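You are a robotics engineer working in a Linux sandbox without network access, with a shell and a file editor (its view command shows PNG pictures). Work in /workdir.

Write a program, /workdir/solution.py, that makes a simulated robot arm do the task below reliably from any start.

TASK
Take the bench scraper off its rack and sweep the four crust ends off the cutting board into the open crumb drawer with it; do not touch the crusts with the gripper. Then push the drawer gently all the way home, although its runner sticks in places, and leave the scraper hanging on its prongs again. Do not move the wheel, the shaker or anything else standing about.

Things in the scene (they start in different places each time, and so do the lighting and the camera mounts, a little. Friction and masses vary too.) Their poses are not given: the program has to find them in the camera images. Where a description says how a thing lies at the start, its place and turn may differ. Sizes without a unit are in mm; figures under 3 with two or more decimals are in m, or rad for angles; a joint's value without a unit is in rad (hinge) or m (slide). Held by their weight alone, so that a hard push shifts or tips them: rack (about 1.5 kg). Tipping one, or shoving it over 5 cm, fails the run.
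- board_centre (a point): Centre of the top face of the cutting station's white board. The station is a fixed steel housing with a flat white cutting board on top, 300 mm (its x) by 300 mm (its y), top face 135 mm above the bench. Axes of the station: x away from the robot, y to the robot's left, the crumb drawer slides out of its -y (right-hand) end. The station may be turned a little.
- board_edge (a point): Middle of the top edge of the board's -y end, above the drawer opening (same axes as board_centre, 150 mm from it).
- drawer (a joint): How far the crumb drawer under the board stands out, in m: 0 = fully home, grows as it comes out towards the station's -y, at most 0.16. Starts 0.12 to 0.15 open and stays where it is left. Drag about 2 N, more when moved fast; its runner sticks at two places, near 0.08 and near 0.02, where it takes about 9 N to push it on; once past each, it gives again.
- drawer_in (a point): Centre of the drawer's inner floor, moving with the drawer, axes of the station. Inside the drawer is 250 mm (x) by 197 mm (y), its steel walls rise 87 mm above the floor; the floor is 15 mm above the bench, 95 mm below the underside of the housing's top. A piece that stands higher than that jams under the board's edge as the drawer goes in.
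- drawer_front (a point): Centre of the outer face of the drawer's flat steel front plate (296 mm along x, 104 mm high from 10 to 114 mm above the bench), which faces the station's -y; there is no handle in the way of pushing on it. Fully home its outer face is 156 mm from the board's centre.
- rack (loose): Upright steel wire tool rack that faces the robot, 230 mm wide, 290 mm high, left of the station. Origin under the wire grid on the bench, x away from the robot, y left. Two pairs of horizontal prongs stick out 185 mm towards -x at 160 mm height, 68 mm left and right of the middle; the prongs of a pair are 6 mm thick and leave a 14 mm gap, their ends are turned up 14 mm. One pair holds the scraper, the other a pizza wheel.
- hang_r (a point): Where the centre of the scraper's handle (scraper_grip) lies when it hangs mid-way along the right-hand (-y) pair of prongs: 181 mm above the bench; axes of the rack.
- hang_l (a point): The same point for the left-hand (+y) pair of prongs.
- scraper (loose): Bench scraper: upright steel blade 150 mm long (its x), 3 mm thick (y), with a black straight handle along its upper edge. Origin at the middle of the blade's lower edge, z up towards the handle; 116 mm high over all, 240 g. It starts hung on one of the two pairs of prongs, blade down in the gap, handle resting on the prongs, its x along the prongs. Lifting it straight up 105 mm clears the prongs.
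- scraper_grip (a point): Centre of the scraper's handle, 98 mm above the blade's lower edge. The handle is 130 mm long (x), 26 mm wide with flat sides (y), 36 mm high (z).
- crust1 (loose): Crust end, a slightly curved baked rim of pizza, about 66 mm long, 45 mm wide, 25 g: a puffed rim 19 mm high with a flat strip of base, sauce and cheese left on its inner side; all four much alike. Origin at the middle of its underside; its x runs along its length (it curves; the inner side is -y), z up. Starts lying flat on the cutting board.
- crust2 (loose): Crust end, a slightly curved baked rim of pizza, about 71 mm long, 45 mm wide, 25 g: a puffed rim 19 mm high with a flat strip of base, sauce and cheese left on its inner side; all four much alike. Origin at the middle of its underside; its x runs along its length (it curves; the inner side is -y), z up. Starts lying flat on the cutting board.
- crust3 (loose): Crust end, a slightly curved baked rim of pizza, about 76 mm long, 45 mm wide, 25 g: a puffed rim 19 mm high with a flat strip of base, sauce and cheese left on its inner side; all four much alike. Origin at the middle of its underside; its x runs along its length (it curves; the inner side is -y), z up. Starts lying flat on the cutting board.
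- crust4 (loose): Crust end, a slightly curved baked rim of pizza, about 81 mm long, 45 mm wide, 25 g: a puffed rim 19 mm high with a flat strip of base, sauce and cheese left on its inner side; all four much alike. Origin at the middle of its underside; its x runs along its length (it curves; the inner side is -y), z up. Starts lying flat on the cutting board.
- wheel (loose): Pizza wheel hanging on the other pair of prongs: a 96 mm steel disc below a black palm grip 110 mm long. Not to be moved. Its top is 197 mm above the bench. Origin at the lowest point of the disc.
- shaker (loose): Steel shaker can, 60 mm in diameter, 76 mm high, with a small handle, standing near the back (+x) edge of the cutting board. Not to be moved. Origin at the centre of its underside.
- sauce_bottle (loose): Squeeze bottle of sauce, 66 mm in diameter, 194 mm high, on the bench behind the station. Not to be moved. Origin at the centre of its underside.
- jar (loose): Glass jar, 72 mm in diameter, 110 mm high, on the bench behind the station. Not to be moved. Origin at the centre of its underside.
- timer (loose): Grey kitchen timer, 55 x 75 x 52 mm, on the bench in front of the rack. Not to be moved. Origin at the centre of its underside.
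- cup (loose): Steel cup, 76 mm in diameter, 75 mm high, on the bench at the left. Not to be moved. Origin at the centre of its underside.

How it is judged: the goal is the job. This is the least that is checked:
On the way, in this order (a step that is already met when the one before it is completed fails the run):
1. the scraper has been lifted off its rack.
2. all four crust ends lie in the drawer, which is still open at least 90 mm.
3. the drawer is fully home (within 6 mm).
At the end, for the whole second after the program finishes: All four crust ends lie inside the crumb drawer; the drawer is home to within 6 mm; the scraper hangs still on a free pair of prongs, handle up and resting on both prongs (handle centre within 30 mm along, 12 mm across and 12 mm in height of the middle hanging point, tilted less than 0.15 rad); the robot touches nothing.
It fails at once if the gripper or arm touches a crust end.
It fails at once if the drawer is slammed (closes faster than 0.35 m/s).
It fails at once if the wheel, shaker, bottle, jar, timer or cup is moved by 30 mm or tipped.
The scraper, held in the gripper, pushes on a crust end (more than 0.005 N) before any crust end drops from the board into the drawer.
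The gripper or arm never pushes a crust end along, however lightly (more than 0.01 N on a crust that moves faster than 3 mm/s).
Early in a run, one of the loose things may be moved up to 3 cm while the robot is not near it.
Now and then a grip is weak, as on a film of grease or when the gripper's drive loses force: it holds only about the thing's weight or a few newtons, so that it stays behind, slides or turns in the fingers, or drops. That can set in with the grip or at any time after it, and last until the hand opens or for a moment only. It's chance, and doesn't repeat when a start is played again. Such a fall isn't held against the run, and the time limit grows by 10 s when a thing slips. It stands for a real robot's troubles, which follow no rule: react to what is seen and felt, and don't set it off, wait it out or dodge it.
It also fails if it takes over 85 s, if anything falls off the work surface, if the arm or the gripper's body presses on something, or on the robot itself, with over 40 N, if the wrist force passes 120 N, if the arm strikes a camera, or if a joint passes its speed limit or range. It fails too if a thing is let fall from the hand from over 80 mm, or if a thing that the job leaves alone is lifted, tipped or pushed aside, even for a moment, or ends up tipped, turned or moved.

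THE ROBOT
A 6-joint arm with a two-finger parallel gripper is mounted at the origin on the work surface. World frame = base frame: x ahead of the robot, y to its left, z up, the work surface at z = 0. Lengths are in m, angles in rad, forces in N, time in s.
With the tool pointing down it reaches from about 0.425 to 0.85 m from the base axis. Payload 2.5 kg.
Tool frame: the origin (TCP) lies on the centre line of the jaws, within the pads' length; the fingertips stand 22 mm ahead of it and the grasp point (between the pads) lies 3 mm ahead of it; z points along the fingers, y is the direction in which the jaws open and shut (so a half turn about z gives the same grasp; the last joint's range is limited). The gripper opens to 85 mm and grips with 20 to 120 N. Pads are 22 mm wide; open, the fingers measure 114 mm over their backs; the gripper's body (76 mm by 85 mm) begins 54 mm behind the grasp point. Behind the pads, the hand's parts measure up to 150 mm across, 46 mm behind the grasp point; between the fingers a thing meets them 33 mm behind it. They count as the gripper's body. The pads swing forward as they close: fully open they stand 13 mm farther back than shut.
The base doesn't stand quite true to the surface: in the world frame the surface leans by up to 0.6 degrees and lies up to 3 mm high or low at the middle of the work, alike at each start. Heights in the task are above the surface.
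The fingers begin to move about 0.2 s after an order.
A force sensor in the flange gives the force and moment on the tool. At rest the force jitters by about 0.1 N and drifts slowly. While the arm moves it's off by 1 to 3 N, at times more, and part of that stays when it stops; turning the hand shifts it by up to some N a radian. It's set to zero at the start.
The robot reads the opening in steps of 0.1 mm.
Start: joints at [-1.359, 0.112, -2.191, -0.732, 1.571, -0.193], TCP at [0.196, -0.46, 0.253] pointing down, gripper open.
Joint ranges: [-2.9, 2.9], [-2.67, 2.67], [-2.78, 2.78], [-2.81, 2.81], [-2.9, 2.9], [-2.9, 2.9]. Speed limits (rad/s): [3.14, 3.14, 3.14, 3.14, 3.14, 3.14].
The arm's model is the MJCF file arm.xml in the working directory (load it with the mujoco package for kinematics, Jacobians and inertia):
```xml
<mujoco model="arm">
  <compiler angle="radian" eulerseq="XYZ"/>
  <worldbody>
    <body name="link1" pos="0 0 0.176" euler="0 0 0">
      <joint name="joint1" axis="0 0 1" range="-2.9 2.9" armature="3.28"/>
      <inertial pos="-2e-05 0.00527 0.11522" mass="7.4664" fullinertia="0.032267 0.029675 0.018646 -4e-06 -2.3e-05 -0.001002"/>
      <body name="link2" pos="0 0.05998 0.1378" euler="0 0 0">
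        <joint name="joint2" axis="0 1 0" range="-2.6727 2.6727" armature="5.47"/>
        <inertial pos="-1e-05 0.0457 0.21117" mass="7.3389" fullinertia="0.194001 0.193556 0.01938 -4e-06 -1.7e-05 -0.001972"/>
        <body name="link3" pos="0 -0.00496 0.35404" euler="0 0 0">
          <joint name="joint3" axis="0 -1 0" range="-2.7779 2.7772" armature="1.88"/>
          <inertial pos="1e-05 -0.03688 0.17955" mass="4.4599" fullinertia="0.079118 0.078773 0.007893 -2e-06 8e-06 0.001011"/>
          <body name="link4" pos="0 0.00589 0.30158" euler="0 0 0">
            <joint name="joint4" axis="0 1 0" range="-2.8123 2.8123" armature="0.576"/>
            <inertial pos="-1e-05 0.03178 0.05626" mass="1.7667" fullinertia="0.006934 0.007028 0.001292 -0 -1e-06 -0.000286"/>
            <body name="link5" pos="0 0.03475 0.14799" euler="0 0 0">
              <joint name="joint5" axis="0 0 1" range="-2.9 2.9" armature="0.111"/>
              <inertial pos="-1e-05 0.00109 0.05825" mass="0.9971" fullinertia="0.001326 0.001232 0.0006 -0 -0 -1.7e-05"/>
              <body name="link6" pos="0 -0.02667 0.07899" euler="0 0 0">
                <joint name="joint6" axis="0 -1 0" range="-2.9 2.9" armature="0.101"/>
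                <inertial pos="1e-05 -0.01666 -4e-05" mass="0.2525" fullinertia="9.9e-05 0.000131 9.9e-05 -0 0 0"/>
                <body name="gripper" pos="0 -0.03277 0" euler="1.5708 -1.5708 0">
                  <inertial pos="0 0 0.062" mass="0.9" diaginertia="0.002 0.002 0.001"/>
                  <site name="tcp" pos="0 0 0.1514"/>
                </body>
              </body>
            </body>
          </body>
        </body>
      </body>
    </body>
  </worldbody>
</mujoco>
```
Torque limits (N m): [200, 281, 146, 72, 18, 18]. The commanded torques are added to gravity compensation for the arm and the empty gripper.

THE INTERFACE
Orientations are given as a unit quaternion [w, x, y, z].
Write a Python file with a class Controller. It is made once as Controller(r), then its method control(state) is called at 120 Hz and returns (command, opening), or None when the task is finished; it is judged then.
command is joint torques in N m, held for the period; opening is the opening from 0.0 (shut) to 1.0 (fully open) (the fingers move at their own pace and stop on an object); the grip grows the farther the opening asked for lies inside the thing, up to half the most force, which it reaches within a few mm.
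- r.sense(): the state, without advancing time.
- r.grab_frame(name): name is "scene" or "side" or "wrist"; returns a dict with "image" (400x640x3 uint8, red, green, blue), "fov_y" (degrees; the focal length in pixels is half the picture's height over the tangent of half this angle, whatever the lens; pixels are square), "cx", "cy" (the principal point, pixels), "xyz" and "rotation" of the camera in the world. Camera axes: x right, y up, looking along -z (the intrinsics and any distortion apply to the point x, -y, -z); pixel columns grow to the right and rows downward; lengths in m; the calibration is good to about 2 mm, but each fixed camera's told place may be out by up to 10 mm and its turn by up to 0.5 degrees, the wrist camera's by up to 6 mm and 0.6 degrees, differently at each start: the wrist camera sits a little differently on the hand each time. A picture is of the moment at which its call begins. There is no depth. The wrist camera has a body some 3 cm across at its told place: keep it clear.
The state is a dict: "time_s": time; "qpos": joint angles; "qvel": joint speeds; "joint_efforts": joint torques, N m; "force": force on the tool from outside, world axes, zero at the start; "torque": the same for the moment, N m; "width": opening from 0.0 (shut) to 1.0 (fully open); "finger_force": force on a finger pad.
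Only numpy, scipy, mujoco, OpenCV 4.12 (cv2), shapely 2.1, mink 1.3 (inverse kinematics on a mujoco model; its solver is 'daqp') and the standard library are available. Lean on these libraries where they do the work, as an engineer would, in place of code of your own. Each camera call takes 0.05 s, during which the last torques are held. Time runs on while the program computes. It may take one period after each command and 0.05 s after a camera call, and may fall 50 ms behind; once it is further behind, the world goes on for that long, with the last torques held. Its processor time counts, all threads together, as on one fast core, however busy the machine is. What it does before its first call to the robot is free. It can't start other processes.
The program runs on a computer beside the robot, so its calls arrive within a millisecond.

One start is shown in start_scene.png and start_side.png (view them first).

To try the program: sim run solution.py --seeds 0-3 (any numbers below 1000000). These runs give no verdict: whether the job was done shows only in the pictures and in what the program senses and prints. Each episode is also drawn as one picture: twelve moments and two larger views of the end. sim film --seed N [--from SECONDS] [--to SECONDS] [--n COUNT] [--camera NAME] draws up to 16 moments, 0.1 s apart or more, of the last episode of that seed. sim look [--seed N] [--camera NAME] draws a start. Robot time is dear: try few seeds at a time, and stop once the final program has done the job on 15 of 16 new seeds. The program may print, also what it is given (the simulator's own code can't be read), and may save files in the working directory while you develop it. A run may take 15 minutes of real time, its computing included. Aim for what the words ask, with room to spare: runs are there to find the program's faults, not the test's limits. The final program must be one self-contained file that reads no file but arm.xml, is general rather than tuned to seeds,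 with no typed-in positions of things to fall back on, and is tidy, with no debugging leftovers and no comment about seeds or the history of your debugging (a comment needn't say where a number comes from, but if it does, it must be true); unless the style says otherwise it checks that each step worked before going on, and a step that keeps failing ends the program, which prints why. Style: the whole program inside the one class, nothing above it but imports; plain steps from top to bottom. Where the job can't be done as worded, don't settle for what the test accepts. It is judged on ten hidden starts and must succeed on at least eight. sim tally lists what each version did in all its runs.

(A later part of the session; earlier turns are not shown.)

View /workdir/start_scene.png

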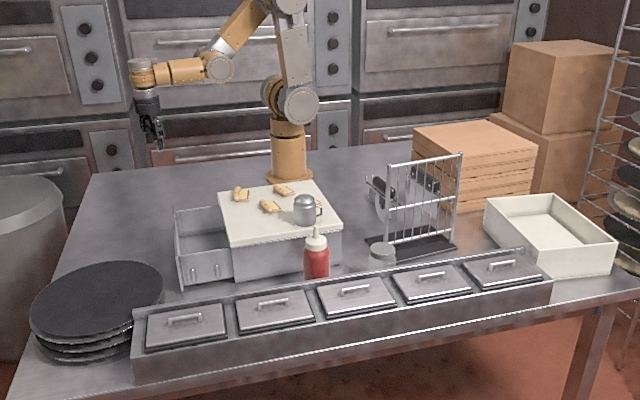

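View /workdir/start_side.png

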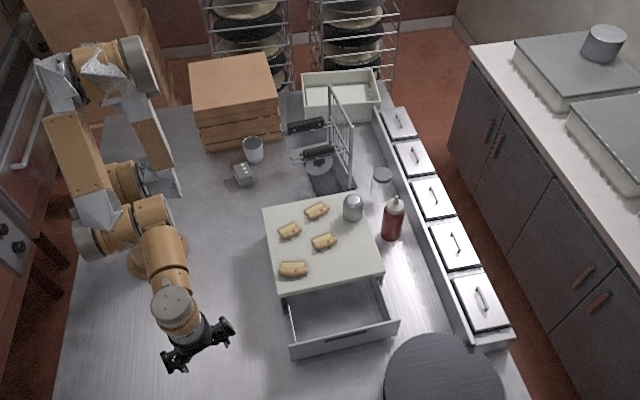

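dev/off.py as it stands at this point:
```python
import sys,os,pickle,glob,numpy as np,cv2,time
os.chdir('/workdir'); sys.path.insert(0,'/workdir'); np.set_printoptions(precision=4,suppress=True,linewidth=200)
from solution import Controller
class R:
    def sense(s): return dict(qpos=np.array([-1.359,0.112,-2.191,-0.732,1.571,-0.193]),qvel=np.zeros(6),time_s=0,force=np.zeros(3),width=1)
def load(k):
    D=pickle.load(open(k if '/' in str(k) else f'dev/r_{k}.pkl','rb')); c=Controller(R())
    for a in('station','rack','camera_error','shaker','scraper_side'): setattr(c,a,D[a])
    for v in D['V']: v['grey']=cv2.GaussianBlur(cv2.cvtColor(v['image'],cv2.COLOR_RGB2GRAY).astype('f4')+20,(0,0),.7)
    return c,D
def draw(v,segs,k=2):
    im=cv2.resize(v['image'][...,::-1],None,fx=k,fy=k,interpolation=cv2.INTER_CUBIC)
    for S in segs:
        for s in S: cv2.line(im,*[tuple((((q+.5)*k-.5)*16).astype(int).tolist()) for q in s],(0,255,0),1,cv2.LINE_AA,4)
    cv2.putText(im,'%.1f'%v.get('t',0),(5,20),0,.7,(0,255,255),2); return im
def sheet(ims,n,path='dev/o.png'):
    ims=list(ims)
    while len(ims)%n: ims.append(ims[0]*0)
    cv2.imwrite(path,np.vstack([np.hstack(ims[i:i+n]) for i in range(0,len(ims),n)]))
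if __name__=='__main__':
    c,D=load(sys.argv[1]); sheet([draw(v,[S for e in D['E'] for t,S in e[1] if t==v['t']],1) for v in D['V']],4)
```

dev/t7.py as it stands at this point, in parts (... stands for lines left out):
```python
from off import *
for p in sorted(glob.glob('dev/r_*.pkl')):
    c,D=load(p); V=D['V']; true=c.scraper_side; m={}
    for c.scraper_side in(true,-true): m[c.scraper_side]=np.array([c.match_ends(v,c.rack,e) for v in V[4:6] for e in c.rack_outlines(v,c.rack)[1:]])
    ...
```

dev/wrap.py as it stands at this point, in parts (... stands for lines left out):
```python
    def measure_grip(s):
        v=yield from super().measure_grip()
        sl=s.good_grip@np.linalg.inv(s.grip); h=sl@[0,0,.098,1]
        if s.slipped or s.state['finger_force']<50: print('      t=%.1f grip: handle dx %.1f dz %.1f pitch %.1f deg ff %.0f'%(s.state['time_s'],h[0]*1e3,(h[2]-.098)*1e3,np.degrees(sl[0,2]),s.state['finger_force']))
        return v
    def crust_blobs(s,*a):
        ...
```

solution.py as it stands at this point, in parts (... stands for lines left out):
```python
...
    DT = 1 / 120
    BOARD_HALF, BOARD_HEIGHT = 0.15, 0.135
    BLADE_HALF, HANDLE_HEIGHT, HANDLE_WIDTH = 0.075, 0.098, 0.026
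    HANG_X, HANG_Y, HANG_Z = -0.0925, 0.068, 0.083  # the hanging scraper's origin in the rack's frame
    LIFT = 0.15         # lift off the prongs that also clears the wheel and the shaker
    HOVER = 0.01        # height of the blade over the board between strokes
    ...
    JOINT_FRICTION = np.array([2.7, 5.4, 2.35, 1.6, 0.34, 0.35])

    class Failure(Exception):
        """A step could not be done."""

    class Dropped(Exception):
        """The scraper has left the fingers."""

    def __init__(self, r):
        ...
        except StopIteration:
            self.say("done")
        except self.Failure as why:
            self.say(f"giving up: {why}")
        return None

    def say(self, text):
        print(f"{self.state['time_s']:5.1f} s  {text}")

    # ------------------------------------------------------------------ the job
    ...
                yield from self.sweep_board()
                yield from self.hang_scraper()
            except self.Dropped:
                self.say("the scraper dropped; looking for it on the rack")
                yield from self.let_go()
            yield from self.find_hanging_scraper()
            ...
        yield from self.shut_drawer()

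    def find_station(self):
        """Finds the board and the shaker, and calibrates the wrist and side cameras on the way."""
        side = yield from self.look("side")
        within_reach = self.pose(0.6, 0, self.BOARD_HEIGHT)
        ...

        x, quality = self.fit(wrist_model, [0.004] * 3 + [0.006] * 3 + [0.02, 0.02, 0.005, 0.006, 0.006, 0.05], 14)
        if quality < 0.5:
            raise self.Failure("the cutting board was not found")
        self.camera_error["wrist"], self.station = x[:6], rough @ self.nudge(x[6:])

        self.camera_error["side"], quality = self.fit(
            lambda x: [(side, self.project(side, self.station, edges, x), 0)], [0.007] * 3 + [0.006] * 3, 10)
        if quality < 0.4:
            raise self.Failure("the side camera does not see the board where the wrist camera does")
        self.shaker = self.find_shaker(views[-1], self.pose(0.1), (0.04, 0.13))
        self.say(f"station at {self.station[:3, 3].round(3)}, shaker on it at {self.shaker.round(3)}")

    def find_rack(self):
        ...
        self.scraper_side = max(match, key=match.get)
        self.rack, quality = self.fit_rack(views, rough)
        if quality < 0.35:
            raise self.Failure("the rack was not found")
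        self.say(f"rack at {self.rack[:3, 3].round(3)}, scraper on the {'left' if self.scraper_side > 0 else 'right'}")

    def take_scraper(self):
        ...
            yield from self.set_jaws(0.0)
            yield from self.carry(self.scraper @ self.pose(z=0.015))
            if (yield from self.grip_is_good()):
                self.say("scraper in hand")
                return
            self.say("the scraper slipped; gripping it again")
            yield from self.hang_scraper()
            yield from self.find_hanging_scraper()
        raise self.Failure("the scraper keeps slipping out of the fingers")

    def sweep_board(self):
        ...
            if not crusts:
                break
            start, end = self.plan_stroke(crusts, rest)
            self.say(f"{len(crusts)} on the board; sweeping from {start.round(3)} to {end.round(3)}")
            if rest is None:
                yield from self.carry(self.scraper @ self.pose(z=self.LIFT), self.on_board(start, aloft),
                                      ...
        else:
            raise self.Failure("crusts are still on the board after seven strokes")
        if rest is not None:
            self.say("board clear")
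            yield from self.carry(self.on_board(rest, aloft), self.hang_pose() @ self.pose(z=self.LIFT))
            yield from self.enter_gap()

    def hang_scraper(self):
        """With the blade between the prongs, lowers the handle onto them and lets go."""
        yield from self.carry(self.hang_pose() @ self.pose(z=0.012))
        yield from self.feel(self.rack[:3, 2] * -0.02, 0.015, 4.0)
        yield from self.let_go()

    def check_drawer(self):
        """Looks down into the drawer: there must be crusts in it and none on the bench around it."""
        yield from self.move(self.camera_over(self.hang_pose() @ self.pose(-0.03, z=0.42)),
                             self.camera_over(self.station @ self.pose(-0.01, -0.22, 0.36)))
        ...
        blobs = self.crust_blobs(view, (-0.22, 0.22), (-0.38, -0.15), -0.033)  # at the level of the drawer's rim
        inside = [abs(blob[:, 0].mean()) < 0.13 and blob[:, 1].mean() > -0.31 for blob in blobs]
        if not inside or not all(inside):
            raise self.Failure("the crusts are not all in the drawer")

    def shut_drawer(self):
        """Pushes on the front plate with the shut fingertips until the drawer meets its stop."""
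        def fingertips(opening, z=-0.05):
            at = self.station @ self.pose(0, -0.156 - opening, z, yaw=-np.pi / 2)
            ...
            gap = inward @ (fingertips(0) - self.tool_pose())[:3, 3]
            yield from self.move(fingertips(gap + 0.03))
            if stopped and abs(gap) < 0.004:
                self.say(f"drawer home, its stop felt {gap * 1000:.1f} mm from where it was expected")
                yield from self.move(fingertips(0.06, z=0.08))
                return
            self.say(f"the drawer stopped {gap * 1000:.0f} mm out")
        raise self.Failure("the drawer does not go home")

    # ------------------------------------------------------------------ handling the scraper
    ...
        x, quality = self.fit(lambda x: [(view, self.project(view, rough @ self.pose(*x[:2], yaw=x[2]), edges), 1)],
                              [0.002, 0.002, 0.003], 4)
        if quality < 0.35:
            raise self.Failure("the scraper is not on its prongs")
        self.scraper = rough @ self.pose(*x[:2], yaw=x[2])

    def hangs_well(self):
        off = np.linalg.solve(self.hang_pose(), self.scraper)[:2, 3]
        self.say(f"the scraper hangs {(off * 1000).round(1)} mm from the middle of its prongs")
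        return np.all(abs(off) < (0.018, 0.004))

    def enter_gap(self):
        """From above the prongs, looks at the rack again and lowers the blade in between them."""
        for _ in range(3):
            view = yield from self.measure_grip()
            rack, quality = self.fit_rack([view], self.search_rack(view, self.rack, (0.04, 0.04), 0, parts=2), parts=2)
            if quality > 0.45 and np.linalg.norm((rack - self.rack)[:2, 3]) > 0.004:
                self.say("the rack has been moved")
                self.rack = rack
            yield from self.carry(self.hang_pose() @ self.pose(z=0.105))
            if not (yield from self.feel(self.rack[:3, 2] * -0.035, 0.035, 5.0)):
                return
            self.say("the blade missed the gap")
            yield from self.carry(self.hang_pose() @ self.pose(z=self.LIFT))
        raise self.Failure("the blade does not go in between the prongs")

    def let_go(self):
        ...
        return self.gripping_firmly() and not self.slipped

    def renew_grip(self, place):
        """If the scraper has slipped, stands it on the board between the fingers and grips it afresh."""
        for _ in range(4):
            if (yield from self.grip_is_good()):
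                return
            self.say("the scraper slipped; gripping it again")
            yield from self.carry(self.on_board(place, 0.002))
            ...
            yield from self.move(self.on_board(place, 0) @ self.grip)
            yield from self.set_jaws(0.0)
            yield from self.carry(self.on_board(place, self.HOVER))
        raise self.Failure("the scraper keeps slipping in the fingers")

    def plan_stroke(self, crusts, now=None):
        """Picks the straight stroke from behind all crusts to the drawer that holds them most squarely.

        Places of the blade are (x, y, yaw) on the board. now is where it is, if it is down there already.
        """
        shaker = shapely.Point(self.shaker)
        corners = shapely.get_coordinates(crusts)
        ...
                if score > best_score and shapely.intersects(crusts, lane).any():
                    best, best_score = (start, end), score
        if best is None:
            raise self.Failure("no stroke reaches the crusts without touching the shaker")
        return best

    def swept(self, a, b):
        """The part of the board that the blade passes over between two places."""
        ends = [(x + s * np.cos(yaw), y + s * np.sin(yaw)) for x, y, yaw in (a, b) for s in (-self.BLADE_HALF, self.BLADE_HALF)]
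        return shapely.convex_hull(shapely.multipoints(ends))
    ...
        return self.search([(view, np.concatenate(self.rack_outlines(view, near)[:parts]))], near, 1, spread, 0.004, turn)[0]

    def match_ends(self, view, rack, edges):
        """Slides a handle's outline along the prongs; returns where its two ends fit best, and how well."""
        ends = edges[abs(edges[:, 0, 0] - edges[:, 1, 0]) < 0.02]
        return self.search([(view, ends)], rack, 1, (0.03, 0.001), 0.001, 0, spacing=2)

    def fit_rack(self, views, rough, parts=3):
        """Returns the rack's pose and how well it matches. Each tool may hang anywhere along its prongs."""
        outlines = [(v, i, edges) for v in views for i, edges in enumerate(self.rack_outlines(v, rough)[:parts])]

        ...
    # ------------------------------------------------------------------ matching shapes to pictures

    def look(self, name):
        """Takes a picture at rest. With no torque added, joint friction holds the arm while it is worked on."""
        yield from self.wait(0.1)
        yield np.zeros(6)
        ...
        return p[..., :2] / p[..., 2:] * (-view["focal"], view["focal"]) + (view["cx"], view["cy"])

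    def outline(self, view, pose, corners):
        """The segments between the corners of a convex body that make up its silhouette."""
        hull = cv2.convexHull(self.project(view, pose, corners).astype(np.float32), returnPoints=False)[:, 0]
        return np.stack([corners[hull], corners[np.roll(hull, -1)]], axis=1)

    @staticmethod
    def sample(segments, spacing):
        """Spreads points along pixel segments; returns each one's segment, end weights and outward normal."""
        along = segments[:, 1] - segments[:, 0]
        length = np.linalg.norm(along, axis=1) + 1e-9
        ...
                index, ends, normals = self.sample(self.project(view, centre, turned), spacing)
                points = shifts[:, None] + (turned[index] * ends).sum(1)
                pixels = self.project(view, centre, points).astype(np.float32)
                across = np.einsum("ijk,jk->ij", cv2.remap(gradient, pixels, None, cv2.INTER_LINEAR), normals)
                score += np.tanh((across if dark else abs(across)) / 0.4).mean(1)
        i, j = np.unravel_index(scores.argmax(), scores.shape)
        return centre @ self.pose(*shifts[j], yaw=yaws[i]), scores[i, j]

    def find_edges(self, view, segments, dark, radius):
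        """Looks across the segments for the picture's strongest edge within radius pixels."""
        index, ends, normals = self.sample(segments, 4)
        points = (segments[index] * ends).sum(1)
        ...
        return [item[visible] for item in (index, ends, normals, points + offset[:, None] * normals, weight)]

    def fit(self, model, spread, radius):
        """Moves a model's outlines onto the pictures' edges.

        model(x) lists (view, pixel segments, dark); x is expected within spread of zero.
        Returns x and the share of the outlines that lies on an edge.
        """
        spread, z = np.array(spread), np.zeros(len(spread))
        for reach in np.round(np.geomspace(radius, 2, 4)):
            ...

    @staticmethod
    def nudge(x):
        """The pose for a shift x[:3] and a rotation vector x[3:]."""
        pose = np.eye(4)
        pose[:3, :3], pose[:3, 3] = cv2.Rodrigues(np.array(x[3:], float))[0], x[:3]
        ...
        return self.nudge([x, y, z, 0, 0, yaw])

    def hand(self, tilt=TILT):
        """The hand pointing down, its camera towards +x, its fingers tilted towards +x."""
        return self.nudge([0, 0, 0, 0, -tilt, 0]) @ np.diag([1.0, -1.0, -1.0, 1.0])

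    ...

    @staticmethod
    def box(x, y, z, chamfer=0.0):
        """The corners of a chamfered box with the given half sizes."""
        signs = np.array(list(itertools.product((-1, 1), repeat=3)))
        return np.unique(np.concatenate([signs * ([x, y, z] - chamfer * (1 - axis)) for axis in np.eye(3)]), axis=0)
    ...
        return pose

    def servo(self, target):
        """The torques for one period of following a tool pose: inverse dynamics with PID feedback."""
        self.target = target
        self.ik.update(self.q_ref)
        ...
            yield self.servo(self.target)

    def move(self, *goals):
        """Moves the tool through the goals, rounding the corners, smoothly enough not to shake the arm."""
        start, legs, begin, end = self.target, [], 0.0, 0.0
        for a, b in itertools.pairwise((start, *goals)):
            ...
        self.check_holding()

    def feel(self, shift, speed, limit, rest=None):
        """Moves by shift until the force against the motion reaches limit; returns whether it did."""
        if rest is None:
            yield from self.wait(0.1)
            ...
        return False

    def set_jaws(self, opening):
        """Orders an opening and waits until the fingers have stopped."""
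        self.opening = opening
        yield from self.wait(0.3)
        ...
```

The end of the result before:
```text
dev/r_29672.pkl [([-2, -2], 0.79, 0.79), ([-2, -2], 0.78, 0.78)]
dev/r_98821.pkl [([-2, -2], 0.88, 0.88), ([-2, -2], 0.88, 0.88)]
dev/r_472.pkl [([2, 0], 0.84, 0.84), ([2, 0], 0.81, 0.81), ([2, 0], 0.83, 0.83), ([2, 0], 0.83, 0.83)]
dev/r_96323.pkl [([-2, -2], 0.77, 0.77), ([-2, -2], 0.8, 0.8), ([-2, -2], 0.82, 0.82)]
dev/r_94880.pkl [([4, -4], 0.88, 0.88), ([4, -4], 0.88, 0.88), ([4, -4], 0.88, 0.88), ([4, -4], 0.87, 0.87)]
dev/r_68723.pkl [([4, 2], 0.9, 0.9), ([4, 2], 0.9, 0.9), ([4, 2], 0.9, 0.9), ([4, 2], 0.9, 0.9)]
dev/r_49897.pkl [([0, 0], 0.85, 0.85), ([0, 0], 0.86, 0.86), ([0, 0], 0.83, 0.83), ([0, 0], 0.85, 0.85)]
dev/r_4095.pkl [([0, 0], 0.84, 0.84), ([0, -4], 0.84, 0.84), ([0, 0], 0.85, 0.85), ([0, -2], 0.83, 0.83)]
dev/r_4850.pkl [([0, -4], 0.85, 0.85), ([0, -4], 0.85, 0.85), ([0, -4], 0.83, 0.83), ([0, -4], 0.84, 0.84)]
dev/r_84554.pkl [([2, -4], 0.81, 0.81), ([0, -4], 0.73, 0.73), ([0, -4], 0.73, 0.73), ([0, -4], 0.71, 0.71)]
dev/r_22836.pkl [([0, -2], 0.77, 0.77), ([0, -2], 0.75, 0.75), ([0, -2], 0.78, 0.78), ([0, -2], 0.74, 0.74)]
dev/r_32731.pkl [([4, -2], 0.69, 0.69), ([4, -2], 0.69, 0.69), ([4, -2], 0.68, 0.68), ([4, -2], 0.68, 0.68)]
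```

```bash
cd /workdir; cat > solution.py <<'E'
import itertools

import cv2
import mink
import mujoco
import numpy as np
import shapely
from scipy.cluster.vq import kmeans2
from scipy.optimize import least_squares
from scipy.spatial.transform import Rotation


class Controller:
    """Sweeps the crusts into the drawer with the scraper, hangs it up again and shuts the drawer.

    The steps are generators that yield one torque command per control period; job() lists them.
    Poses are 4x4 matrices. The station's frame has its origin at the centre of the board's top face.
    A place is where the blade stands on the board: (x, y, yaw) in that frame.
    """

    DT = 1 / 120
    JAWS = 0.085
    JOINT_FRICTION = np.array([2.7, 5.4, 2.35, 1.6, 0.34, 0.35])
    BOARD_HALF, BOARD_HEIGHT = 0.15, 0.135
    BLADE_HALF, HANDLE_HEIGHT, HANDLE_WIDTH = 0.075, 0.098, 0.026
    HANG_X, HANG_Y, HANG_Z = -0.0925, 0.068, 0.083  # the hanging scraper's origin in the rack's frame
    CRUST_AREA = 0.0037  # of one crust, as the side camera sees it
    LIFT = 0.15  # lift off the prongs that also clears the wheel and the shaker
    HOVER = 0.01  # height of the blade over the board between strokes
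    TILT = 0.12  # the hand leans back to keep its camera clear of the rack
    NEAREST = 0.42  # least distance of the hand from the base axis

    class Failure(Exception):
        """A step could not be done."""

    class Dropped(Exception):
        """The scraper has left the fingers."""

    def __init__(self, r):
        cv2.setNumThreads(1)
        self.robot = r
        self.model = mujoco.MjModel.from_xml_path("arm.xml")
        self.model.opt.gravity[:] = 0
        self.data = mujoco.MjData(self.model)
        self.ik = mink.Configuration(self.model)
        self.ik_task = mink.FrameTask("tcp", "site", position_cost=1.0, orientation_cost=0.3)

        self.state = r.sense()
        self.q_ref, self.v_ref, self.integral = np.array(self.state["qpos"]), np.zeros(6), np.zeros(6)
        self.target = self.tool_pose()
        self.force = np.zeros(3)
        self.opening = 1.0

        self.camera_error = {"wrist": np.zeros(6), "side": np.zeros(6)}
        self.camera_mount = self.station = self.shaker = self.rack = self.scraper = self.scraper_side = None
        self.good_grip = self.pose(z=self.HANDLE_HEIGHT + 0.009) @ self.hand()  # the tool in the scraper's frame
        self.grip, self.slip = self.good_grip, 0.0
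        self.steps = self.job()

    def control(self, state):
        self.state = state
        self.force += 0.3 * (state["force"] - self.force)
        try:
            return next(self.steps), self.opening
        except StopIteration:
            self.say("done")
        except self.Failure as why:
            self.say(f"giving up: {why}")
        return None

    def say(self, text):
        print(f"{self.state['time_s']:5.1f} s  {text}")

    # ------------------------------------------------------------------ the job

    def job(self):
        yield from self.find_station()
        yield from self.find_rack()
        yield from self.find_hanging_scraper()
        for _ in range(4):
            try:
                yield from self.take_scraper()
                yield from self.sweep_board()
                yield from self.hang_scraper()
            except self.Dropped:
                self.say("the scraper dropped; looking for it on the rack")
                yield from self.let_go()
            yield from self.find_hanging_scraper()
            if self.hangs_well() and not (yield from self.find_crusts()):
                break
        else:
            raise self.Failure("four tries did not leave the board clear and the scraper hanging well")
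        yield from self.check_drawer()
        yield from self.shut_drawer()

    def find_station(self):
        """Finds the board and the shaker, and calibrates the wrist and side cameras on the way."""
        side = yield from self.look("side")
        mid_reach = self.pose(0.6, 0, self.BOARD_HEIGHT)
        board = self.outline(side, mid_reach, self.box(self.BOARD_HALF, self.BOARD_HALF, 0))
        rough, _ = self.search(side, mid_reach, board, 0, (0.2, 0.3), 0.008, 0.25)

        view = yield from self.look("wrist")
        self.camera_mount = np.linalg.solve(view["tool"], view["pose"])[:3, 3]
        views = []
        for x, y, yaw in ((-0.06, -0.08, -1.2), (0, 0.13, 0)):
            yield from self.move(self.camera_over(rough @ self.pose(x, y, 0.42, yaw)))
            views.append((yield from self.look("wrist")))
        rough, _ = self.search(views[-1], rough, board, 0, (0.04, 0.04), 0.004, 0.08)

        # The edges of the open pads, fixed in the tool frame, tie the camera to the hand.
        pads = np.array([[[x, y, z], [-0.011, y, 0.009]] for y in (-0.0432, 0.0432)
                         for x, z in ((0.006, 0.009), (-0.011, -0.011))])

        def board_and_pads(x):
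            return ([(v, self.project(v, rough @ self.nudge(x[6:]), board, x[:6]), 0) for v in views]
                    + [(dict(v, rows=len(v["grey"])), self.project(v, v["tool"], pads, x[:6]), 0) for v in views])

        spread = [0.004] * 3 + [0.006] * 3 + [0.02, 0.02, 0.005, 0.012, 0.012, 0.05]
        x, quality = self.fit(board_and_pads, spread, 14)
        if quality < 0.5:
            raise self.Failure("the cutting board was not found")
        self.camera_error["wrist"], self.station = x[:6], rough @ self.nudge(x[6:])

        self.camera_error["side"], quality = self.fit(
            lambda x: [(side, self.project(side, self.station, board, x), 0)], [0.007] * 3 + [0.006] * 3, 10)
        if quality < 0.4:
            raise self.Failure("the side camera does not see the board where the wrist camera does")

        self.shaker, score = self.find_shaker(views[-1], (self.BOARD_HALF / 2, 0), (0.06, 0.13))
        if score < 0.4:
            raise self.Failure("the shaker was not found on the back half of the board")
        self.say(f"station at {self.station[:3, 3].round(3)}, shaker on it at {self.shaker.round(3)}")

    def find_rack(self):
        """Searches the bench left of the station for the rack, and tells the scraper from the wheel."""
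        left = self.station @ self.pose(0.04, 0.37, -self.BOARD_HEIGHT)
        yield from self.move(self.camera_over(left @ self.pose(z=0.52)))
        view = yield from self.look("wrist")
        rough, _ = self.fit_rack(view, left @ self.pose(-self.HANG_X), 1, (0.1, 0.12), 0.3)

        yield from self.move(self.camera_over(rough @ self.pose(self.HANG_X - 0.01, z=0.46)))
        view = yield from self.look("wrist")
        self.rack, quality = self.fit_rack(view, rough, 1, (0.04, 0.04), 0.08)
        self.scraper_side = max((-1, 1), key=lambda side: sum(
            self.match_ends(view, self.rack, edges)[1] for edges in self.rack_outlines(view, self.rack, side)[1:]))
        if quality < 0.3:
            raise self.Failure("the rack was not found")
        self.say(f"rack at {self.rack[:3, 3].round(3)}, scraper on the {'left' if self.scraper_side > 0 else 'right'}")

    def find_hanging_scraper(self):
        yield from self.move(self.camera_over(self.hang_pose() @ self.pose(-0.01, z=0.35)))
        view = yield from self.look("wrist")
        self.rack, _ = self.fit_rack(view, self.rack, self.scraper_side, (0.04, 0.04), 0.08)
        edges = self.outline(view, self.hang_pose(), self.handle() + (0, 0, self.HANDLE_HEIGHT))
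        rough, _ = self.match_ends(view, self.hang_pose(), edges)
        x, quality = self.fit(lambda x: [(view, self.project(view, rough @ self.pose(*x[:2], yaw=x[2]), edges), 1)],
                              [0.002, 0.002, 0.003], 4)
        if quality < 0.35:
            raise self.Failure("the scraper is not on its prongs")
        self.scraper = rough @ self.pose(*x[:2], yaw=x[2])

    def take_scraper(self):
        """Grips the handle, lifts it off the prongs and checks that it has come along."""
        for _ in range(4):
            self.opening, self.grip = 0.65, self.good_grip
            yield from self.move(self.scraper @ self.pose(z=0.05) @ self.grip, self.scraper @ self.grip)
            yield from self.set_jaws(0.0)
            yield from self.carry(self.scraper @ self.pose(z=0.015))
            if (yield from self.grip_is_good()):
                self.say("scraper in hand")
                return
            self.say("the scraper slipped; gripping it again")
            yield from self.feel(self.rack[:3, 2] * -0.016, 0.02, 4.0)
            yield from self.let_go()
            yield from self.find_hanging_scraper()
        raise self.Failure("the scraper keeps slipping out of the fingers")

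    def sweep_board(self):
        """Looks, sweeps the best lane and comes back along it until the board is clear, then returns to the rack."""
        aloft = self.HANG_Z + self.LIFT - self.BOARD_HEIGHT
        place = None
        for strokes in itertools.count():
            crusts = yield from self.find_crusts()
            if not crusts:
                break
            if strokes == 6:
                raise self.Failure("crusts are still on the board after six strokes")
            start, end = self.plan_stroke(crusts, place)
            self.say(f"{len(crusts)} on the board; sweeping from {start.round(3)} to {end.round(3)}")
            if place is None:
                yield from self.carry(self.scraper @ self.pose(z=self.LIFT), self.on_board(start, aloft),
                                      self.on_board(start, 0.028))
                yield from self.measure_grip()
            else:
                yield from self.carry(self.on_board(start, self.HOVER))
            stop = yield from self.scrape(start, end)

            yield from self.carry(self.on_board(stop, self.HOVER))
            if not self.gripping_firmly():
                yield from self.renew_grip(self.on_lane(start, end, stop[1] + 0.015))
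            place = self.on_lane(start, end, start[1])
            yield from self.carry(self.on_board(place, self.HOVER))
            yield from self.renew_grip(place)
        if place is not None:
            self.say("board clear")
            yield from self.carry(self.on_board(place, aloft), self.hang_pose() @ self.pose(z=self.LIFT))
            yield from self.enter_gap()

    def hang_scraper(self):
        """With the blade between the prongs, lowers the handle onto them and lets go."""
        yield from self.carry(self.hang_pose() @ self.pose(z=0.012))
        yield from self.feel(self.rack[:3, 2] * -0.017, 0.015, 4.0)
        yield from self.let_go()

    def hangs_well(self):
        off = np.linalg.solve(self.hang_pose(), self.scraper)[:2, 3]
        self.say(f"the scraper hangs {(off * 1000).round(1)} mm from the middle of its prongs")
        return np.all(abs(off) < (0.018, 0.004))

    def check_drawer(self):
        """Looks down into the drawer: there must be crusts in it and none on the bench around it."""
        yield from self.move(self.camera_over(self.hang_pose() @ self.pose(-0.03, z=0.42)),
                             self.camera_over(self.station @ self.pose(-0.01, -0.22, 0.36)))
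        view = yield from self.look("wrist")
        blobs = self.crust_blobs(view, (-0.22, 0.22), (-0.38, -self.BOARD_HALF), -0.033)  # level with its rim
        inside = [abs(blob[:, 0].mean()) < 0.13 and blob[:, 1].mean() > -0.31 for blob in blobs]
        if not inside or not all(inside):
            raise self.Failure("the crusts are not all in the drawer")

    def shut_drawer(self):
        """Pushes on the front plate with the shut fingertips until the drawer meets its stop."""
        def fingertips(opening, z=-0.05):
            front = self.station @ self.pose(0, -0.156 - opening, z, yaw=-np.pi / 2)
            return front @ self.hand(-0.35) @ self.pose(0.011, 0, -0.022)

        self.opening = 0.0
        inward = self.station[:3, 1]
        yield from self.move(fingertips(0.18, z=0.08), fingertips(0.18))
        for _ in range(3):
            unloaded = yield from self.rest_force()
            way = inward @ (fingertips(0.01) - self.target)[:3, 3]
            stopped = yield from self.feel(inward * max(way, 0.001), 0.03, 22.0, unloaded)
            if not stopped:
                stopped = yield from self.feel(inward * 0.022, 0.012, 16.0, unloaded)
            gap = inward @ (fingertips(0) - self.tool_pose())[:3, 3] + 0.002  # the arm gives under the push
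            yield from self.move(fingertips(gap + 0.03))
            if stopped and abs(gap) < 0.004:
                self.say(f"drawer home, its stop felt {gap * 1000:.1f} mm from where it was expected")
                yield from self.move(fingertips(0.06, z=0.08))
                return
            self.say(f"the drawer stopped {gap * 1000:.0f} mm out")
        raise self.Failure("the drawer does not go home")

    # ------------------------------------------------------------------ handling the scraper

    def plan_stroke(self, crusts, place):
        """Picks the straight stroke from behind all crusts to the drawer that holds them most squarely.

        place is where the blade is now, or None if it will come down from above.
        """
        shaker = shapely.Point(self.shaker)
        corners = shapely.get_coordinates(crusts)
        centres = shapely.get_coordinates(shapely.centroid(crusts))
        best, best_score = None, -np.inf
        for x, yaw in itertools.product(np.arange(-0.11, 0.08, 0.005), (-0.3, 0, 0.3)):
            back = np.array([-np.sin(yaw), np.cos(yaw)])
            start = np.array([x, ((corners @ back).max() + 0.008 - x * back[0]) / back[1], yaw])
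            if start[1] > 0.2 or (place is not None and self.swept(place, start).distance(shaker) < 0.04):
                continue
            for drift in np.arange(-0.06, 0.061, 0.02):
                end = np.array([x + drift, -self.BOARD_HALF + 0.003, 0])
                lane = self.swept(start, end)
                room = lane.distance(shaker)
                path = shapely.linestrings(np.c_[[start[:2], end[:2]], [0, 0], [1, 1]] @ self.station[:2].T)
                if room < 0.04 or path.distance(shapely.Point(0, 0)) < self.NEAREST:
                    continue
                score = self.rate_stroke(start, end, centres[shapely.intersects(crusts, lane)])
                score -= 40 * max(0.058 - room, 0)  # the shaker's handle may stick out this far
                if score > best_score:
                    best, best_score = (start, end), score
        if best is None:
            raise self.Failure("no stroke reaches the crusts without touching the shaker")
        return best

    def rate_stroke(self, start, end, centres):
        """Scores a stroke by what it does to the crusts it meets."""
        score = -2 * abs(end[0] - start[0]) - 2 * abs(start[2]) - 10 * max(start[1] - 0.145, 0)
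        useful = False
        for x, y in centres:
            blade = start + (end - start) * np.clip((start[1] - y - 0.025) / (start[1] - end[1]), 0, 1)
            offset = (x - blade[0]) * np.cos(blade[2]) + (y - blade[1]) * np.sin(blade[2])
            hold = self.BLADE_HALF - abs(offset)  # how far the crust's centre lies inside the blade's end
            useful = useful or hold > 0.005
            carried = np.interp(hold, [0, 0.012, 0.025, 0.075], [0, 0.6, 1, 1.15])
            shoved_aside = np.interp(hold, [-0.04, -0.005, 0.005, 0.025], [0, 1, 1, 0]) * max(0.6, 0.1 + 10 * abs(x))
            lands_on_wall = np.interp(abs(end[0] + offset), [0.06, 0.08, 0.12], [0, 0.2, 2]) * (hold > 0)
            steered_outward = 60 * start[2] * (x - np.clip(x, -0.09, 0.03))
            score += carried - shoved_aside - lands_on_wall - steered_outward
        return score if useful else -np.inf

    def scrape(self, start, end):
        """Lowers the blade and draws it towards end, pressing lightly on the board; returns where it stopped."""
        unloaded = yield from self.rest_force()
        blocked = yield from self.feel(self.station[:3, 2] * (0.003 - self.blade_height()), 0.03, 5.0, unloaded)
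        height = self.blade_height()
        if blocked and height > 0.008:
            self.say("the blade came down on something")
            return start
        seconds = 0.6 + np.linalg.norm((end - start)[:2]) / 0.1
        clock, pace = -0.5, 1.0
        while clock < seconds and pace > 0:
            place = start + self.ease(clock / seconds) * (end - start)
            push = self.station[:3, :3].T @ (self.force - unloaded)
            if pace < 1 or abs(push[1]) > 12 or (place[1] < 0.135 and not self.gripping_firmly()):
                pace -= self.DT / 0.2
            if place[1] < self.BOARD_HALF - 0.002:
                height = max(height + np.clip(push[2] - 3.0, -5, 10) * 0.003 * self.DT, -0.008)
            clock += pace * self.DT
            yield self.servo(self.on_board(place, height) @ self.grip)
        return place

    def enter_gap(self):
        """From above the prongs, looks at the rack again and lowers the blade in between them."""
        for _ in range(3):
            view = yield from self.measure_grip()
            rack, quality = self.fit_rack(view, self.rack, self.scraper_side, (0.04, 0.04), 0, with_scraper=False)
            if quality > 0.45 and np.linalg.norm((rack - self.rack)[:2, 3]) > 0.004:
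                self.say("the rack has been moved")
                self.rack = rack
            yield from self.carry(self.hang_pose() @ self.pose(z=0.105))
            if not (yield from self.feel(self.rack[:3, 2] * -0.035, 0.035, 5.0)):
                return
            self.say("the blade missed the gap")
            yield from self.carry(self.hang_pose() @ self.pose(z=self.LIFT))
        raise self.Failure("the blade does not go in between the prongs")

    def renew_grip(self, place):
        """If the scraper has slipped, stands it on the board between the fingers and grips it afresh."""
        for tries in itertools.count():
            if (yield from self.grip_is_good()):
                return
            if tries == 3:
                raise self.Failure("the scraper keeps slipping in the fingers")
            self.say("the scraper slipped; gripping it again")
            yield from self.carry(self.on_board(place, 0.003))
            yield from self.feel(self.station[:3, 2] * -0.007, 0.012, 4.0)
            yield from self.set_jaws((self.HANDLE_WIDTH + 0.008) / self.JAWS)
            self.grip = self.good_grip
            yield from self.move(self.on_board(place, 0) @ self.grip)
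            yield from self.set_jaws(0.0)
            yield from self.carry(self.on_board(place, self.HOVER))

    def measure_grip(self):
        """Looks how far the handle has slid or turned in the plane of the pads, and allows for it."""
        view = yield from self.look("wrist")
        self.check_holding()
        upright = self.nudge([0, 0, self.HANDLE_HEIGHT, np.pi / 2, 0, 0])  # that plane, through the handle
        corners = self.handle()[:, [0, 2, 1]]

        def refine(guess):
            edges = self.outline(view, guess, corners)
            x, match = self.fit(lambda x: [(view, self.project(view, guess @ self.pose(*x), edges), 1)],
                                [0.003, 0.003, 0.0005, 0.02], 3)
            return guess @ self.pose(*x[:2], yaw=x[3]), match

        unslipped = view["tool"] @ np.linalg.inv(self.good_grip) @ upright
        handle, quality = refine(unslipped)
        if quality < 0.75:
            rough, _ = self.search(view, unslipped, self.outline(view, unslipped, corners), 1,
                                   (0.03, 0.024), 0.002, 0.48, spacing=5)
            other, other_quality = refine(rough)
            if other_quality > quality + 0.1:
                handle = other
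        moved = np.linalg.solve(unslipped, handle)
        slide, turn = moved[0, 3], moved[1, 0]
        sink = moved[1, 3] + 0.04 * turn  # of the handle's front half, which is what the camera sees
        self.slip = max(abs(slide), abs(sink), 0.07 * abs(turn))
        self.grip = upright @ np.linalg.solve(handle, view["tool"]) if self.slip > 0.0045 else self.good_grip
        return view

    def grip_is_good(self):
        yield from self.measure_grip()
        return self.gripping_firmly() and self.slip < 0.007

    def gripping_firmly(self):
        return self.state["finger_force"] > 35

    def check_holding(self):
        if abs(self.state["width"] * self.JAWS - self.HANDLE_WIDTH) > 0.006:
            raise self.Dropped

    def carry(self, *scraper_poses):
        yield from self.move(*[pose @ self.grip for pose in scraper_poses])
        self.check_holding()

    def let_go(self):
        """Opens the fingers and raises them above the rack."""
        yield from self.set_jaws(0.65)
        self.opening = 1.0
        yield from self.move(self.pose(z=max(0.32 - self.target[2, 3], 0.0)) @ self.target)

    # ------------------------------------------------------------------ finding things

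    def rack_outlines(self, view, rack, side):
        """The rack's dark parts, in its frame: base plate, wheel's grip, and scraper's handle on the given side."""
        parts = (self.box(0.0575, 0.115, 0.003) + (-0.0575, 0, 0.003),
                 self.box(0.054, 0.014, 0.017, 0.009) + (self.HANG_X, -side * self.HANG_Y, 0.18),
                 self.handle() + (self.HANG_X, side * self.HANG_Y, self.HANG_Z + self.HANDLE_HEIGHT))
        outlines = [self.outline(view, rack, part) for part in parts]
        return [edges[edges[..., 0].min(1) < -0.01] for edges in outlines]  # the grid hides the plate's far edge

    def fit_rack(self, view, near, side, spread, turn, with_scraper=True):
        """Returns the rack's pose and how well it matches. Each tool may hang anywhere along its prongs."""
        count = 3 if with_scraper else 2
        edges = np.concatenate(self.rack_outlines(view, near, side)[:count])
        rough, _ = self.search(view, near, edges, 1, spread, 0.004, turn)
        parts = self.rack_outlines(view, rough, side)[:count]

        def model(x):
            rack = rough @ self.pose(*x[:2], yaw=x[2])
            return [(view, self.project(view, rack @ self.pose(slid), part), 1)
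                    for part, slid in zip(parts, (0, *x[3:]))]

        x, quality = self.fit(model, [0.01, 0.01, 0.05, 0.005, 0.005], 7)
        return rough @ self.pose(*x[:2], yaw=x[2]), quality

    def match_ends(self, view, pose, edges):
        """Slides a handle's outline along the prongs; returns where its two ends fit best, and how well."""
        ends = edges[abs(edges[:, 0, 0] - edges[:, 1, 0]) < 0.02]
        return self.search(view, pose, ends, 1, (0.03, 0.001), 0.001, 0, spacing=2)

    def find_shaker(self, view, near, spread):
        """Returns the shaker's (x, y) on the board and how well it matches."""
        can = np.array([[r * np.cos(a), r * np.sin(a), z] for a in np.arange(12) * np.pi / 6
                        for r, z in ((0.03, 0), (0.03, 0.062), (0.021, 0.076))])
        near = self.station @ self.pose(*near)
        found, score = self.search(view, near, self.outline(view, near, can), 0, spread, 0.002, 0, spacing=4)
        return np.linalg.solve(self.station, found)[:2, 3], score

    def find_crusts(self):
        """Returns the outlines of the crusts on the board, and notes it if the shaker has been moved."""
        view = yield from self.look("side")
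        shaker, score = self.find_shaker(view, self.shaker, (0.034, 0.034))
        if score > 0.6 and np.linalg.norm(shaker - self.shaker) > 0.009:
            self.say("the shaker has been moved")
            self.shaker = shaker
        crusts = []
        for blob in self.crust_blobs(view, (-0.18, 0.16), (-self.BOARD_HALF, 0.19), 0.004):
            if abs(blob.mean(0)).max() < self.BOARD_HALF:
                count = max(1, int(len(blob) * 0.002 ** 2 / self.CRUST_AREA + 0.45))
                _, piece = kmeans2(blob, count, minit="++", rng=0)
                crusts += [shapely.MultiPoint(blob[piece == i]).convex_hull for i in np.unique(piece)]
        return crusts

    def crust_blobs(self, view, xs, ys, height):
        """Maps the picture onto a level of the station's frame; returns the points of each yellow-brown patch."""
        grid = np.stack(np.meshgrid(np.arange(*xs, 0.002), np.arange(*ys, 0.002), height), -1)[:, :, 0]
        pixels = self.project(view, self.station, grid).astype(np.float32)
        colour = cv2.remap(view["image"], pixels, None, cv2.INTER_LINEAR) + 20.0
        colour /= np.median((colour / colour.sum(2, keepdims=True)).reshape(-1, 3), axis=0)  # white balance
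        red, green, blue = np.moveaxis(colour / colour.sum(2, keepdims=True), 2, 0)
        mask = ((red - blue > 0.027) & (green - blue > 0.25 * (red - blue))).astype(np.uint8)
        mask = cv2.morphologyEx(mask, cv2.MORPH_OPEN, np.ones((3, 3)))
        count, labels, stats, _ = cv2.connectedComponentsWithStats(mask)
        return [grid[labels == i, :2] for i in range(1, count)
                if stats[i, cv2.CC_STAT_AREA] * 0.002 ** 2 > 0.25 * self.CRUST_AREA]

    # ------------------------------------------------------------------ matching shapes to pictures

    def look(self, name):
        """Takes a picture at rest. With no torque added, joint friction holds the arm while it is worked on."""
        yield from self.wait(0.1)
        yield np.zeros(6)
        tool, frame = self.tool_pose(), self.robot.grab_frame(name)
        pose = self.pose(*frame["xyz"])
        pose[:3, :3] = Rotation.from_quat(frame["rotation"], scalar_first=True).as_matrix()
        grey = cv2.cvtColor(frame["image"], cv2.COLOR_RGB2GRAY).astype(np.float32) + 20
        return dict(frame, name=name, tool=tool, pose=pose, grey=cv2.GaussianBlur(grey, (0, 0), 0.7),
                    focal=len(grey) / 2 / np.tan(np.radians(frame["fov_y"]) / 2),
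                    rows=238 if name == "wrist" else len(grey))  # the rows that the fingers leave free

    def project(self, view, pose, points, error=None):
        error = self.camera_error[view["name"]] if error is None else error
        to_camera = np.linalg.solve(view["pose"] @ self.nudge(error), pose)
        p = points @ to_camera[:3, :3].T + to_camera[:3, 3]
        return p[..., :2] / p[..., 2:] * (-view["focal"], view["focal"]) + (view["cx"], view["cy"])

    def outline(self, view, pose, corners):
        """The segments between the corners of a convex body that make up its silhouette."""
        hull = cv2.convexHull(self.project(view, pose, corners).astype(np.float32), returnPoints=False)[:, 0]
        return np.stack([corners[hull], corners[np.roll(hull, -1)]], axis=1)

    @staticmethod
    def sample(segments, spacing):
        """Spreads points along pixel segments; returns each one's segment, end weights and outward normal."""
        along = segments[:, 1] - segments[:, 0]
        length = np.linalg.norm(along, axis=1) + 1e-9
        counts = np.maximum(1, np.round(length / spacing)).astype(int)
        index = np.repeat(np.arange(len(segments)), counts)
        share = np.concatenate([(np.arange(n) + 0.5) / n for n in counts])
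        return index, np.c_[1 - share, share][..., None], (along[:, ::-1] * (1, -1) / length[:, None])[index]

    def search(self, view, centre, edges, dark, spread, step, turn, spacing=12):
        """Tries an outline on a grid of shifts and turns about centre; returns the best pose and its score.

        dark is 1 for a body that is darker than its background, 0 if it may be either.
        """
        smooth = cv2.GaussianBlur(np.log(view["grey"]), (0, 0), 1.2)
        gradient = np.dstack([cv2.Sobel(smooth, -1, 1, 0), cv2.Sobel(smooth, -1, 0, 1)])[:view["rows"]]
        shifts = np.stack(np.meshgrid(*[np.arange(-s, s + step / 2, step) for s in spread], 0), -1).reshape(-1, 3)
        best, best_score = None, -np.inf
        for yaw in np.linspace(-turn, turn, 1 + 2 * round(turn / 0.04)):
            turned = edges @ self.pose(yaw=yaw)[:3, :3].T
            index, ends, normals = self.sample(self.project(view, centre, turned), spacing)
            pixels = self.project(view, centre, shifts[:, None] + (turned[index] * ends).sum(1)).astype(np.float32)
            across = np.einsum("ijk,jk->ij", cv2.remap(gradient, pixels, None, cv2.INTER_LINEAR), normals)
            scores = np.tanh((across if dark else abs(across)) / 0.4).mean(1)
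            if scores.max() > best_score:
                best, best_score = centre @ self.pose(*shifts[scores.argmax()], yaw=yaw), scores.max()
        return best, best_score

    def find_edges(self, view, segments, dark, radius):
        """Looks across the segments for the picture's strongest edge within radius pixels."""
        index, ends, normals = self.sample(segments, 4)
        points = (segments[index] * ends).sum(1)
        offsets = np.arange(-radius - 0.5, radius + 0.6, 0.5)
        across = (points[:, None] + offsets[:, None] * normals[:, None]).astype(np.float32)
        profile = cv2.remap(view["grey"], across, None, cv2.INTER_CUBIC, borderMode=cv2.BORDER_REPLICATE)
        slope = (profile[:, 2:] - profile[:, :-2]) / profile.mean(1, keepdims=True)
        slope, offsets = slope if dark else abs(slope), offsets[1:-1]
        peak = (slope * (1 - 0.4 * (offsets / radius) ** 2)).argmax(1)
        inner = peak.clip(1, len(offsets) - 2)
        a, b, c = (slope[np.arange(len(peak)), inner + k] for k in (-1, 0, 1))
        offset = offsets[inner] + np.clip((a - c) / np.minimum(a - 2 * b + c, -1e-6) / 4, -0.5, 0.5)
        weight = np.clip(b / 0.06, 0, 1) * (peak == inner)
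        visible = np.all((points > 2) & (points < (view["grey"].shape[1] - 2, view["rows"])), axis=1)
        return [item[visible] for item in (index, ends, normals, points + offset[:, None] * normals, weight)]

    def fit(self, model, spread, radius):
        """Moves a model's outlines onto the pictures' edges.

        model(x) lists (view, pixel segments, dark); x is expected within spread of zero.
        Returns x and the share of the outlines that lies on an edge.
        """
        def misses(z, found):
            return np.concatenate([weight * (((segments[index] * ends).sum(1) - edge) * normals).sum(1)
                                   for (_, segments, _), (index, ends, normals, edge, weight)
                                   in zip(model(z * spread), found)])

        def residuals(z, found, scale):
            miss = misses(z, found)
            return np.r_[np.sign(miss) * scale * np.sqrt(np.log1p((miss / scale) ** 2)), z]  # Cauchy loss, and prior

        z = np.zeros(len(spread))
        for reach in np.round(np.geomspace(radius, 2, 4)):
            found = [self.find_edges(*sight, reach) for sight in model(z * spread)]
            z = least_squares(residuals, z, args=(found, 0.2 + 0.15 * reach), ftol=1e-3, max_nfev=8).x
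        weights = np.concatenate([item[-1] for item in found])
        return z * spread, (weights * (abs(misses(z, found)) < 0.7)).sum() / max(len(weights), 1)

    # ------------------------------------------------------------------ geometry

    @staticmethod
    def nudge(x):
        """The pose for a shift x[:3] and a rotation vector x[3:]."""
        pose = np.eye(4)
        pose[:3, :3], pose[:3, 3] = cv2.Rodrigues(np.array(x[3:], float))[0], x[:3]
        return pose

    def pose(self, x=0.0, y=0.0, z=0.0, yaw=0.0):
        return self.nudge([x, y, z, 0, 0, yaw])

    def hand(self, tilt=TILT):
        """The hand pointing down, its camera towards +x, its fingers tilted towards +x."""
        return self.nudge([0, 0, 0, 0, -tilt, 0]) @ np.diag([1.0, -1.0, -1.0, 1.0])

    def camera_over(self, pose):
        """The tool pose that puts the wrist camera at the given pose's origin, looking down."""
        return pose @ self.hand() @ self.pose(*-self.camera_mount)

    def hang_pose(self):
        return self.rack @ self.pose(self.HANG_X, self.HANG_Y * self.scraper_side, self.HANG_Z)

    def on_board(self, place, height):
        return self.station @ self.pose(place[0], place[1], height, place[2])

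    def on_lane(self, start, end, y):
        """The place on a stroke's line that is nearest to y while the blade is well on the board."""
        return start + (end - start) * (start[1] - min(y, self.BOARD_HALF - 0.015)) / (start[1] - end[1])

    def blade_height(self):
        return np.linalg.solve(self.station, self.target @ np.linalg.inv(self.grip))[2, 3]

    def swept(self, a, b):
        """The part of the board that the blade passes over between two places."""
        return shapely.multipoints([(x + s * np.cos(yaw), y + s * np.sin(yaw)) for x, y, yaw in (a, b)
                                    for s in (-self.BLADE_HALF, self.BLADE_HALF)]).convex_hull

    def handle(self):
        """The scraper's handle, at the size that its rounded edges show in a picture."""
        return self.box(0.0642, 0.0127, 0.018, 0.004)

    @staticmethod
    def box(x, y, z, chamfer=0.0):
        """The corners of a chamfered box with the given half sizes."""
        signs = np.array(list(itertools.product((-1, 1), repeat=3)))
        return np.unique(np.concatenate([signs * ([x, y, z] - chamfer * (1 - axis)) for axis in np.eye(3)]), axis=0)

    # ------------------------------------------------------------------ motion

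    def tool_pose(self):
        self.data.qpos[:] = self.state["qpos"]
        mujoco.mj_kinematics(self.model, self.data)
        pose = self.pose(*self.data.site("tcp").xpos)
        pose[:3, :3] = self.data.site("tcp").xmat.reshape(3, 3)
        return pose

    def servo(self, target):
        """The torques for one period of following a tool pose: inverse dynamics with PID feedback."""
        self.target = target
        self.ik.update(self.q_ref)
        self.ik_task.set_target(mink.SE3.from_matrix(target))
        for _ in range(2):
            self.ik.integrate_inplace(mink.solve_ik(self.ik, [self.ik_task], 1.0, "daqp", damping=1e-6), 1.0)
        velocity = (self.ik.q - self.q_ref) / self.DT
        rate = np.array([28, 28, 28, 32, 36, 36])
        spring = rate ** 2 * (self.q_ref - self.state["qpos"])
        self.integral += 5 * spring * self.DT
        self.data.qpos[:], self.data.qvel[:] = self.state["qpos"], self.state["qvel"]
        self.data.qacc[:] = (np.clip((velocity - self.v_ref) / self.DT, -10, 10) + spring + self.integral
                             + 1.6 * rate * (velocity - self.state["qvel"]))
        self.q_ref, self.v_ref = self.ik.q, velocity
        mujoco.mj_inverse(self.model, self.data)
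        return self.data.qfrc_inverse + 0.8 * self.JOINT_FRICTION * np.tanh(velocity / 0.01)

    @staticmethod
    def ease(t):
        t = min(max(t, 0.0), 1.0)
        return t ** 3 * (10 - 15 * t + 6 * t * t)

    def wait(self, seconds):
        for _ in range(int(seconds / self.DT)):
            yield self.servo(self.target)

    def move(self, *goals):
        """Moves the tool through the goals, rounding the corners, smoothly enough not to shake the arm."""
        start, legs, begin, end = self.target, [], 0.0, 0.0
        for a, b in itertools.pairwise((start, *goals)):
            shift = b[:3, 3] - a[:3, 3]
            turn = Rotation.from_matrix(a[:3, :3].T @ b[:3, :3]).as_rotvec()
            seconds = max(0.2, 2.4 * np.cbrt(np.linalg.norm(shift)), 1.3 * np.sqrt(np.linalg.norm(turn)))
            legs.append((begin, seconds, shift, turn))
            begin, end = begin + 0.62 * seconds, max(end, begin + seconds)
        for clock in np.arange(self.DT, end + self.DT, self.DT):
            target = start
            for begin, seconds, shift, turn in legs:
                share = self.ease((clock - begin) / seconds)
                target = self.pose(*share * shift) @ target @ self.nudge([0, 0, 0, *share * turn])
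            yield self.servo(target)

    def rest_force(self):
        yield from self.wait(0.15)
        return self.force.copy()

    def feel(self, shift, speed, limit, unloaded=None):
        """Moves by shift until the force against the motion reaches limit; returns whether it did."""
        if unloaded is None:
            unloaded = yield from self.rest_force()
        start, length = self.target, np.linalg.norm(shift)
        for gone in np.arange(0, length, speed * self.DT):
            if (unloaded - self.force) @ shift / length > limit:
                return True
            yield self.servo(self.pose(*shift * gone / length) @ start)
        return False

    def set_jaws(self, opening):
        """Orders an opening and waits until the fingers have stopped."""
        self.opening = opening
        yield from self.wait(0.3)
        for _ in range(15):
            before = self.state["width"]
            yield from self.wait(0.1)
            if abs(self.state["width"] - before) < 0.003:
                return
E
awk 'length>120' solution.py; sed -i 's/if s.slipped or/if s.slip>.0045 or/' dev/wrap.py; python dev/plansim.py 600 4
cat > dev/t17.py <<'E'
from off import *
for p in sorted(glob.glob('dev/r_*.pkl'),key=os.path.getmtime):
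    c,D=load(p); V=[v for v in D['V'] if v['name']=='wrist']; true=c.scraper_side
    sh,sc=c.find_shaker(V[2],(.075,0),(.06,.13)); left=c.station@c.pose(.04,.37,-.135)
    r,q0=c.fit_rack(V[3],left@c.pose(.0925),1,(.1,.12),.3); r,q=c.fit_rack(V[4],r,1,(.04,.04),.08)
    m={s:sum(c.match_ends(V[4],r,e)[1] for e in c.rack_outlines(V[4],r,s)[1:]) for s in(1,-1)}
    print(p,((sh-c.shaker)*1e3).round(),round(sc,2),'rack',((r-c.rack)[:3,3]*1e3).round(1),round(q,2),'margin',round(m[true]-m[-true],2))
E
python dev/t17.py
```

```text
[(('noplan', 2), 1), (('ok', 1), 522), (('ok', 2), 73), (('ok', 3), 3), (('shaker', 2), 1)] cpu 0.08308306800000054
('shaker', 2, 335)
    ([[-0.086, -0.078], [0.008, -0.023], [-0.085, 0.045], [0.031, 0.108]], array([-0.075,  0.156,  0.   ]), array([-0.015, -0.147,  0.   ]))
    ([[-0.08, -0.206], [0.041, -0.21], [-0.044, -0.188], [0.046, 0.092]], array([0.   , 0.137, 0.   ]), array([-0.06 , -0.147,  0.   ]))
    [0.1122 0.0895]
('noplan', 2, 566)
    ([[-0.082, -0.079], [0.012, -0.024], [-0.082, 0.047], [0.045, 0.092]], array([-0.07 ,  0.134,  0.   ]), array([-0.01 , -0.147,  0.   ]))
    ([[-0.046, -0.187], [0.031, -0.203], [-0.025, -0.218], [0.058, 0.078]], array([0.01 , 0.129, 0.   ]), array([-0.05 , -0.147,  0.   ]))
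    [[-0.046, -0.187, -0.098], [0.031, -0.203, -0.105], [-0.025, -0.218, -0.105], [0.083, -0.065, -0.0]]
    [0.1146 0.0227]
dev/r_29672.pkl [-1.  2.] 0.79 rack [-0.2 -2.6 -1. ] 0.51 margin 0.73
dev/r_98821.pkl [-3.  0.] 0.75 rack [ 3.3  0.6 -2.2] 0.43 margin 0.73
dev/r_472.pkl [-1.  0.] 0.68 rack [-0.2  0.8 -4.5] 0.45 margin 0.87
dev/r_96323.pkl [-1.  2.] 0.72 rack [-13.   -1.7  -1.7] 0.47 margin 0.75
dev/r_94880.pkl [-1.  2.] 0.75 rack [-0.   1.3 -2.9] 0.42 margin 0.82
dev/r_68723.pkl [ 1. -2.] 0.67 rack [ 0.2  1.8 -1.5] 0.51 margin 0.69
dev/r_49897.pkl [1. 0.] 0.68 rack [-0.4 -2.1 -0. ] 0.47 margin 0.8
dev/r_4095.pkl [1. 0.] 0.73 rack [0.3 2.5 0. ] 0.46 margin 0.81
dev/r_4850.pkl [1. 0.] 0.73 rack [ 0.4 -2.5 -0. ] 0.52 margin 0.73
dev/r_84554.pkl [ 1. -2.] 0.64 rack [ 0.   3.1 -0. ] 0.45 margin 0.65
dev/r_22836.pkl [ 3. -2.] 0.65 rack [-0.3  2.9  0. ] 0.49 margin 0.67
dev/r_32731.pkl [1. 0.] 0.7 rack [0.4 2.4 0. ] 0.6 margin 0.84
```

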